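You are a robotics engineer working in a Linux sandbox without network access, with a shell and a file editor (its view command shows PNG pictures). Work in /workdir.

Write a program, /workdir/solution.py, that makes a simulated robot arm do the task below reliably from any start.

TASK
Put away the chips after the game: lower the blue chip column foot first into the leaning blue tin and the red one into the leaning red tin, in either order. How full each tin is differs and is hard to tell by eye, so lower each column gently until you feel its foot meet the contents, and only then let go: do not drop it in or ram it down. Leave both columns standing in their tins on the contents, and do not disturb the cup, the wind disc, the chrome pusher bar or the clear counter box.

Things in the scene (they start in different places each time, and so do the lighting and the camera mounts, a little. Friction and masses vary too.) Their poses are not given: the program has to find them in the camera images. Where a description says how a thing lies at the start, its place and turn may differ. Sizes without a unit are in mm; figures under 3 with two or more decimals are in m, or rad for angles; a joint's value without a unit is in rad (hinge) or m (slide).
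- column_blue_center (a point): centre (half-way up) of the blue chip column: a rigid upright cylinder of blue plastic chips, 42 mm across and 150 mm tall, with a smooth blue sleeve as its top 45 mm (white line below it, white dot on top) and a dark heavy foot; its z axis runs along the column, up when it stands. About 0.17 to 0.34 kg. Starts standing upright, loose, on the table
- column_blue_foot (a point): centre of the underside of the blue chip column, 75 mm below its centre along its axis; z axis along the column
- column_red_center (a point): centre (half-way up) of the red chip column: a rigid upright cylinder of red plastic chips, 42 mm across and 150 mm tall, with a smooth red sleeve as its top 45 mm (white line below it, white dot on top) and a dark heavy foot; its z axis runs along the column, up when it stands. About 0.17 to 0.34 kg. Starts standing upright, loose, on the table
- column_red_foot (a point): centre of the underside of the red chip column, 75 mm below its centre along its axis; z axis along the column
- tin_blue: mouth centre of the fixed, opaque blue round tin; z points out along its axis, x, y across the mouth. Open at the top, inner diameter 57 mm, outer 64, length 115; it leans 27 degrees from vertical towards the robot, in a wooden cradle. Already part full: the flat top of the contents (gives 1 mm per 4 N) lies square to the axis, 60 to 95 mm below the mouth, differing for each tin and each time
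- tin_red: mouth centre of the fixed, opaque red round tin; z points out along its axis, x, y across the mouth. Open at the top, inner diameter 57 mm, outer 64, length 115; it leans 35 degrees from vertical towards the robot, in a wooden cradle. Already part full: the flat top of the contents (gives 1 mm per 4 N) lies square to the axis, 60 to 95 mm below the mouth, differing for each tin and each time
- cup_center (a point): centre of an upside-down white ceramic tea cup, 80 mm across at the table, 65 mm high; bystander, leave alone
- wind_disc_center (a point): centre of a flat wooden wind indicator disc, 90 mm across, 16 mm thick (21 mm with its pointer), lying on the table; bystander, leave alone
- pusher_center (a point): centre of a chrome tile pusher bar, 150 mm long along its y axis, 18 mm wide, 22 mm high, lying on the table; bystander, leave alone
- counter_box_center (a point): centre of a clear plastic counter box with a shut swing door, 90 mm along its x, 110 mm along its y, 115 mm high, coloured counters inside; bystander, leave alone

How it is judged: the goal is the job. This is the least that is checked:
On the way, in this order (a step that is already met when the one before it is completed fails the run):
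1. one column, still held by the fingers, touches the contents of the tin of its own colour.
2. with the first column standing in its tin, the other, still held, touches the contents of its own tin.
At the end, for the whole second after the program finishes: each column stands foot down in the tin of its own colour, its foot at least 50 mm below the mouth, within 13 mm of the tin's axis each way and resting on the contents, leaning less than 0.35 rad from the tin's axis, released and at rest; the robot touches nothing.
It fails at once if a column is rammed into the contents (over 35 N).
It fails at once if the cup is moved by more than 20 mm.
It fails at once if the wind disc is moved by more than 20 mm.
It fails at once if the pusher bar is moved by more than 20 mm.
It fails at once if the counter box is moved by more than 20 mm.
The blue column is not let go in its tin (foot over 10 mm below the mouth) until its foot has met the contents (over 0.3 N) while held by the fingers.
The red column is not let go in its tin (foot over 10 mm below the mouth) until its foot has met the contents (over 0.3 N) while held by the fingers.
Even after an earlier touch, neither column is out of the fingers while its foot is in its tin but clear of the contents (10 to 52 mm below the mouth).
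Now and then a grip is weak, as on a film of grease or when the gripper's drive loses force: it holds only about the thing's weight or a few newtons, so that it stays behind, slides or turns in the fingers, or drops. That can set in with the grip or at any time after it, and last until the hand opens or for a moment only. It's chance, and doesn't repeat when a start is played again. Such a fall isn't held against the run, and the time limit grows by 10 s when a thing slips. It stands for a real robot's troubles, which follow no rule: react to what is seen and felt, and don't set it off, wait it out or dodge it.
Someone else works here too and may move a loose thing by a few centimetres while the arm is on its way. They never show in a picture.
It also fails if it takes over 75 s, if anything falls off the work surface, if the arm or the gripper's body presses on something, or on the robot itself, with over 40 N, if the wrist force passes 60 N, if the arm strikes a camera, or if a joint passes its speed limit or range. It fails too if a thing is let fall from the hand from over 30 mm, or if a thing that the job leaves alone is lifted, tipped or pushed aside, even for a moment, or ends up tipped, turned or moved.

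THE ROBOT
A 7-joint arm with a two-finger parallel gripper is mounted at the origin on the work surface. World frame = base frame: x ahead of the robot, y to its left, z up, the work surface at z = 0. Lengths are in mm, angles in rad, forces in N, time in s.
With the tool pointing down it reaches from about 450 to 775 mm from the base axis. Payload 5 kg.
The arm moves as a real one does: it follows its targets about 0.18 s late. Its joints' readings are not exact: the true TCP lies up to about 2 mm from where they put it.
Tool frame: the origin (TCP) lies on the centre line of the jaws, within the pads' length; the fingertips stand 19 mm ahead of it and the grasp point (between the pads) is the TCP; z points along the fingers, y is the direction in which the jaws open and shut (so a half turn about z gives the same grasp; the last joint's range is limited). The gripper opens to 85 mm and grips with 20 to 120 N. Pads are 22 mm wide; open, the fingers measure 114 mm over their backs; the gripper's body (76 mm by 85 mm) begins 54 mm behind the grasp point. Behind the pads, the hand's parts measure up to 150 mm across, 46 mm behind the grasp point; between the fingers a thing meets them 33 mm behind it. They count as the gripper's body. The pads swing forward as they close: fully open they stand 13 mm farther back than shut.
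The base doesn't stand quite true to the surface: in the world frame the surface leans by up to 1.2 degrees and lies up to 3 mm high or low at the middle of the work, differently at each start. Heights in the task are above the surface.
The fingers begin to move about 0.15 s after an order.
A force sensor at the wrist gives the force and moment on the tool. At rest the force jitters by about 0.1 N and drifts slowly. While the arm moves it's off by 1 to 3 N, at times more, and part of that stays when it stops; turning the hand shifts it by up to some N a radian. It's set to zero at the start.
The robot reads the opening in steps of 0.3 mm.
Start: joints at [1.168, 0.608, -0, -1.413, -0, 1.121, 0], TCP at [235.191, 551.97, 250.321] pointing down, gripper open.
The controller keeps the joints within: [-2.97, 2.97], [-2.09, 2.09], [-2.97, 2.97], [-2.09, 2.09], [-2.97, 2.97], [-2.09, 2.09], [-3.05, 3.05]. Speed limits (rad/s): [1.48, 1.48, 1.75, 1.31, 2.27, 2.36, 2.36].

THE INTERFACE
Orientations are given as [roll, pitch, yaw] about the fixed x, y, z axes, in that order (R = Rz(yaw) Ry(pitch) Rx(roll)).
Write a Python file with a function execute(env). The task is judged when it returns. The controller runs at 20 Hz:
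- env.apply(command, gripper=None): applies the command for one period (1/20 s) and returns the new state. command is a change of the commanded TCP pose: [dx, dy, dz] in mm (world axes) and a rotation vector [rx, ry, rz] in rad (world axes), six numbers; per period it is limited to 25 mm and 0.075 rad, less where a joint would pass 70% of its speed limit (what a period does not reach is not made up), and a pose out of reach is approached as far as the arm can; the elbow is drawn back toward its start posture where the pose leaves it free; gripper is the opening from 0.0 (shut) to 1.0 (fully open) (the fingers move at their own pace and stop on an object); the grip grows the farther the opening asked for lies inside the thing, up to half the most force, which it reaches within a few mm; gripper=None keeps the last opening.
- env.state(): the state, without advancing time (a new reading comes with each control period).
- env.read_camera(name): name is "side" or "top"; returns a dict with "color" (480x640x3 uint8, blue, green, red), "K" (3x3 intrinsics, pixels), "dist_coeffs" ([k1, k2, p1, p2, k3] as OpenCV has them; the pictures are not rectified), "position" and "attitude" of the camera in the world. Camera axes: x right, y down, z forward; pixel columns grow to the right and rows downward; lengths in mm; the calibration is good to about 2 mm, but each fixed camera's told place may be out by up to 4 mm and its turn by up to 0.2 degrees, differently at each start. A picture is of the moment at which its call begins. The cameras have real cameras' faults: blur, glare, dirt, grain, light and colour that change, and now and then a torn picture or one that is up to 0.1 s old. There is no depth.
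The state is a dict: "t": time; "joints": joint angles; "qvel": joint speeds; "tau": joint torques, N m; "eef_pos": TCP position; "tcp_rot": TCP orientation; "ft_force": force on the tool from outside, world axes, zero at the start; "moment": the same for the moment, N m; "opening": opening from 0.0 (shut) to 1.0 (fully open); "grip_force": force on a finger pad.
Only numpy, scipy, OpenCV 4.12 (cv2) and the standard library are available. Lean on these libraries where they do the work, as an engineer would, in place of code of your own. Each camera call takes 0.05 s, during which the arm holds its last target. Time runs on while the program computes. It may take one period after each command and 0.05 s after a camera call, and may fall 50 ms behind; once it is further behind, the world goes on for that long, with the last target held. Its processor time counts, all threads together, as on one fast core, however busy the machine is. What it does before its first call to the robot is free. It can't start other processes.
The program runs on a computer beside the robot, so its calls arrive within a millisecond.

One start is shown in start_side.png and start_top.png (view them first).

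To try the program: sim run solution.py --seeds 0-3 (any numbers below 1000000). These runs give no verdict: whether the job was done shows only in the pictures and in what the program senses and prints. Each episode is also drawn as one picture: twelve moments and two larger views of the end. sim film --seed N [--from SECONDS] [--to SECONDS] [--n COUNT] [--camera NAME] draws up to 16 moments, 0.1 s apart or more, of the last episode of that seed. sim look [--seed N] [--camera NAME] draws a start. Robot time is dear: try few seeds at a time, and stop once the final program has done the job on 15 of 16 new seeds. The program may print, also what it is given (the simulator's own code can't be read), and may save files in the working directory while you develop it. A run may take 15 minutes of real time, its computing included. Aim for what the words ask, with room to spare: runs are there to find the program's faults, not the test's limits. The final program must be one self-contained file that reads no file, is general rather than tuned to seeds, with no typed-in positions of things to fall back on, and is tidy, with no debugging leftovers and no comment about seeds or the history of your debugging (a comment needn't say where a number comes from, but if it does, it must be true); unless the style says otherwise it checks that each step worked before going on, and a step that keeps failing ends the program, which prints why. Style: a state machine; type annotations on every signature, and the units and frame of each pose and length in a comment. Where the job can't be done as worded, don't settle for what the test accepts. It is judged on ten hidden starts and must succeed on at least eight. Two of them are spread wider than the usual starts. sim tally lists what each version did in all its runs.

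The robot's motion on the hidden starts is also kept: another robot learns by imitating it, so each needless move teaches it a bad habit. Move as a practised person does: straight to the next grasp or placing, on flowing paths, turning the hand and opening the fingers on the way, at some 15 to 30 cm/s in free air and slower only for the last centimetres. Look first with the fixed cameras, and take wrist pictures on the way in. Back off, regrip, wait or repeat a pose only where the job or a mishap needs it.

View /workdir/start_side.png

View /workdir/start_top.png

```bash
cd /workdir; ls -la; sim --help; sim run --help; sim look --help; sim film --help; python3 --version; nproc
```

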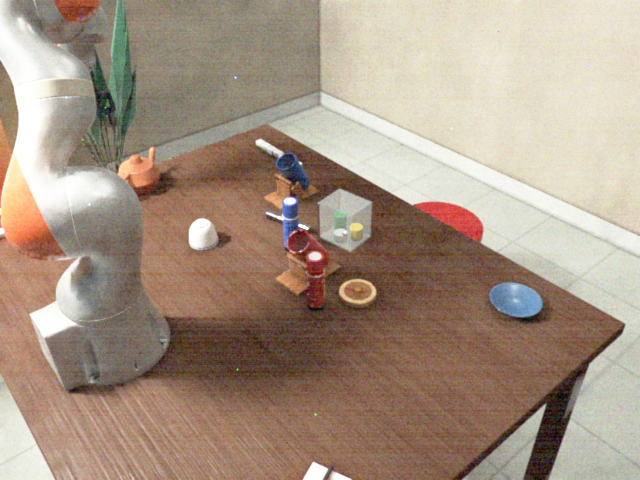

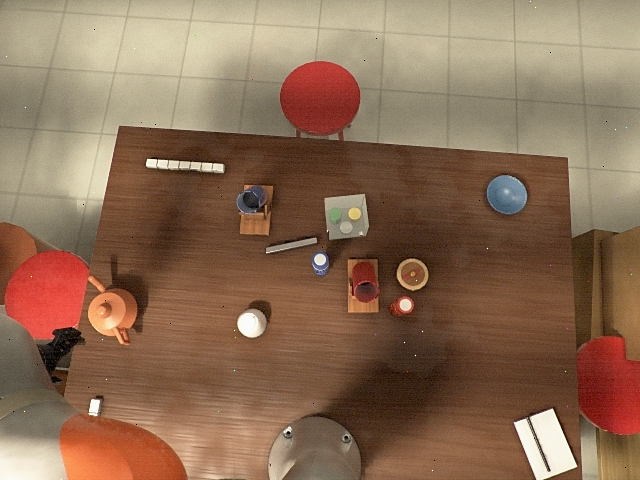

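```text
total 1016
drwxr-xr-x  3 agent agent   4096 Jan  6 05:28 .
drwxr-xr-x 23 root  root    4096 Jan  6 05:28 ..
drwxr-xr-x  2 agent agent   4096 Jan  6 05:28 pics
-rw-r--r--  1 agent agent 510997 Jan  1  1970 start_side.png
-rw-r--r--  1 agent agent 512756 Jan  1  1970 start_top.png
usage: sim [-h] {run,look,film,tally} ...

positional arguments:
  {run,look,film,tally}

options:
  -h, --help            show this help message and exit
usage: sim run [-h] [--seeds SEEDS] [--film] program

positional arguments:
  program

options:
  -h, --help     show this help message and exit
  --seeds SEEDS
  --film
usage: sim look [-h] [--seed SEED] [--camera CAMERA]

options:
  -h, --help       show this help message and exit
  --seed SEED
  --camera CAMERA
usage: sim film [-h] [--seed SEED] [--from START] [--to STOP] [--n N]
                [--camera CAMERA]

options:
  -h, --help       show this help message and exit
  --seed SEED
  --from START
  --to STOP
  --n N
  --camera CAMERA
Python 3.13.15
4
```

```bash
cd /workdir; mkdir -p data; cat > cap.py <<'E'
import numpy as np, pickle, os, glob
def execute(env):
    out={'state':env.state(),'side':[], 'top':[]}
    for i in range(4):
        for n in ('side','top'):
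            out[n].append(env.read_camera(n))
    k=len(glob.glob('data/c*.pkl'))
    pickle.dump(out,open(f'data/c{k:03d}.pkl','wb'))
    print(k,out['state'])
    for n in ('side','top'):
        print({a:b for a,b in out[n][0].items() if a!='color'})
E
time sim run cap.py --seeds 0-1; ls data pics; sim tally
```

```text
seed 0: ran (1.7 s)
  peaks (forces smoothed over 0.04 s; joint_speed as a share of its limit): {'wrist_N': 0.02, 'joint_speed': 0.0}
  printed:
    0 {'t': 0.0, 'joints': array([ 1.16799644e+00,  6.07798140e-01,  7.06327473e-06, -1.41319827e+00,
           -1.08074271e-07,  1.12058950e+00,  6.92192164e-06]), 'qvel': array([-0.00303945, -0.00128014, -0.00214744, -0.00016362,  0.00124748,
            0.00462006,  0.00057353]), 'tau': array([-3.07265210e-01, -5.85047518e+01, -6.42866363e-01,  2.37938207e+01,
           -6.58003795e-01,  2.42576157e-02,  1.57111035e-02]), 'eef_pos': array([235.19056251, 551.97409772, 250.32283473]), 'tcp_rot': array([-3.14158872e+00, -6.75118431e-06,  1.16799536e+00]), 'ft_force': array([0., 0., 0.]), 'moment': array([-0.00141999, -0.0009185 , -0.0021359 ]), 'grip_force': 0.0, 'opening': 0.9985128805620607}
    {'K': array([[606.        ,   0.        , 311.15333333],
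           [  0.        , 605.32      , 223.03333333],
           [  0.        ,   0.        ,   1.        ]]), 'dist_coeffs': array([0., 0., 0., 0., 0.]), 'position': array([ -246.38764154, -1065.08773087,   977.13433288]), 'attitude': array([-2.15094822e+00, -1.45003533e-03, -6.61423078e-01])}
    {'K': array([[431.4       ,   0.        , 329.14666667],
           [  0.        , 430.93333333, 240.1       ],
           [  0.        ,   0.        ,   1.        ]]), 'dist_coeffs': array([-5.457e-02,  6.415e-02,  2.800e-04, -1.000e-05, -2.073e-02]), 'position': array([ 331.16603647,  -21.82103131, 1219.23478047]), 'attitude': array([-2.92954804,  0.01316053, -1.59468245])}
seed 1: ran (1.7 s)
  peaks (forces smoothed over 0.04 s; joint_speed as a share of its limit): {'wrist_N': 0.03, 'joint_speed': 0.0}
  printed:
    1 {'t': 0.0, 'joints': array([ 1.16800082e+00,  6.07802204e-01,  8.69069705e-07, -1.41320273e+00,
            1.21764392e-06,  1.12060146e+00, -1.82288515e-06]), 'qvel': array([-2.47420392e-03, -9.97040844e-05,  3.16858911e-03,  2.39620289e-03,
            1.64720467e-03,  2.36576630e-03,  1.29738621e-03]), 'tau': array([-8.97523637e-01, -5.78651479e+01, -9.04376731e-01,  2.40631786e+01,
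           -6.73557628e-01, -1.79753269e-02,  1.53794976e-02]), 'eef_pos': array([235.18871229, 551.96855001, 250.31878978]), 'tcp_rot': array([-3.14159106e+00,  1.37421739e-05,  1.16800283e+00]), 'ft_force': array([0., 0., 0.]), 'moment': array([ 0.00210772, -0.00482237,  0.00142675]), 'grip_force': 0.0, 'opening': 0.9985128805620607}
    {'K': array([[606.        ,   0.        , 311.15333333],
           [  0.        , 605.32      , 223.03333333],
           [  0.        ,   0.        ,   1.        ]]), 'dist_coeffs': array([0., 0., 0., 0., 0.]), 'position': array([ -230.52685058, -1038.50655351,  1014.47344821]), 'attitude': array([-2.18004314,  0.03438422, -0.68190802])}
    {'K': array([[431.4       ,   0.        , 329.14666667],
           [  0.        , 430.93333333, 240.1       ],
           [  0.        ,   0.        ,   1.        ]]), 'dist_coeffs': array([-5.457e-02,  6.415e-02,  2.800e-04, -1.000e-05, -2.073e-02]), 'position': array([ 336.27715073,    2.93039041, 1243.12400796]), 'attitude': array([-2.93785871,  0.00653252, -1.61081186])}
2 run
data:
c000.pkl
c001.pkl

pics:
version 1, cap.py: 2 runs, on seeds 0-1; peak wrist force 0 N, highest fall 0 mm, largest shift of a thing to be left alone 0 mm
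The program as it stands hasn't run.

real	0m8.486s
user	0m0.031s
sys	0m0.010s
```

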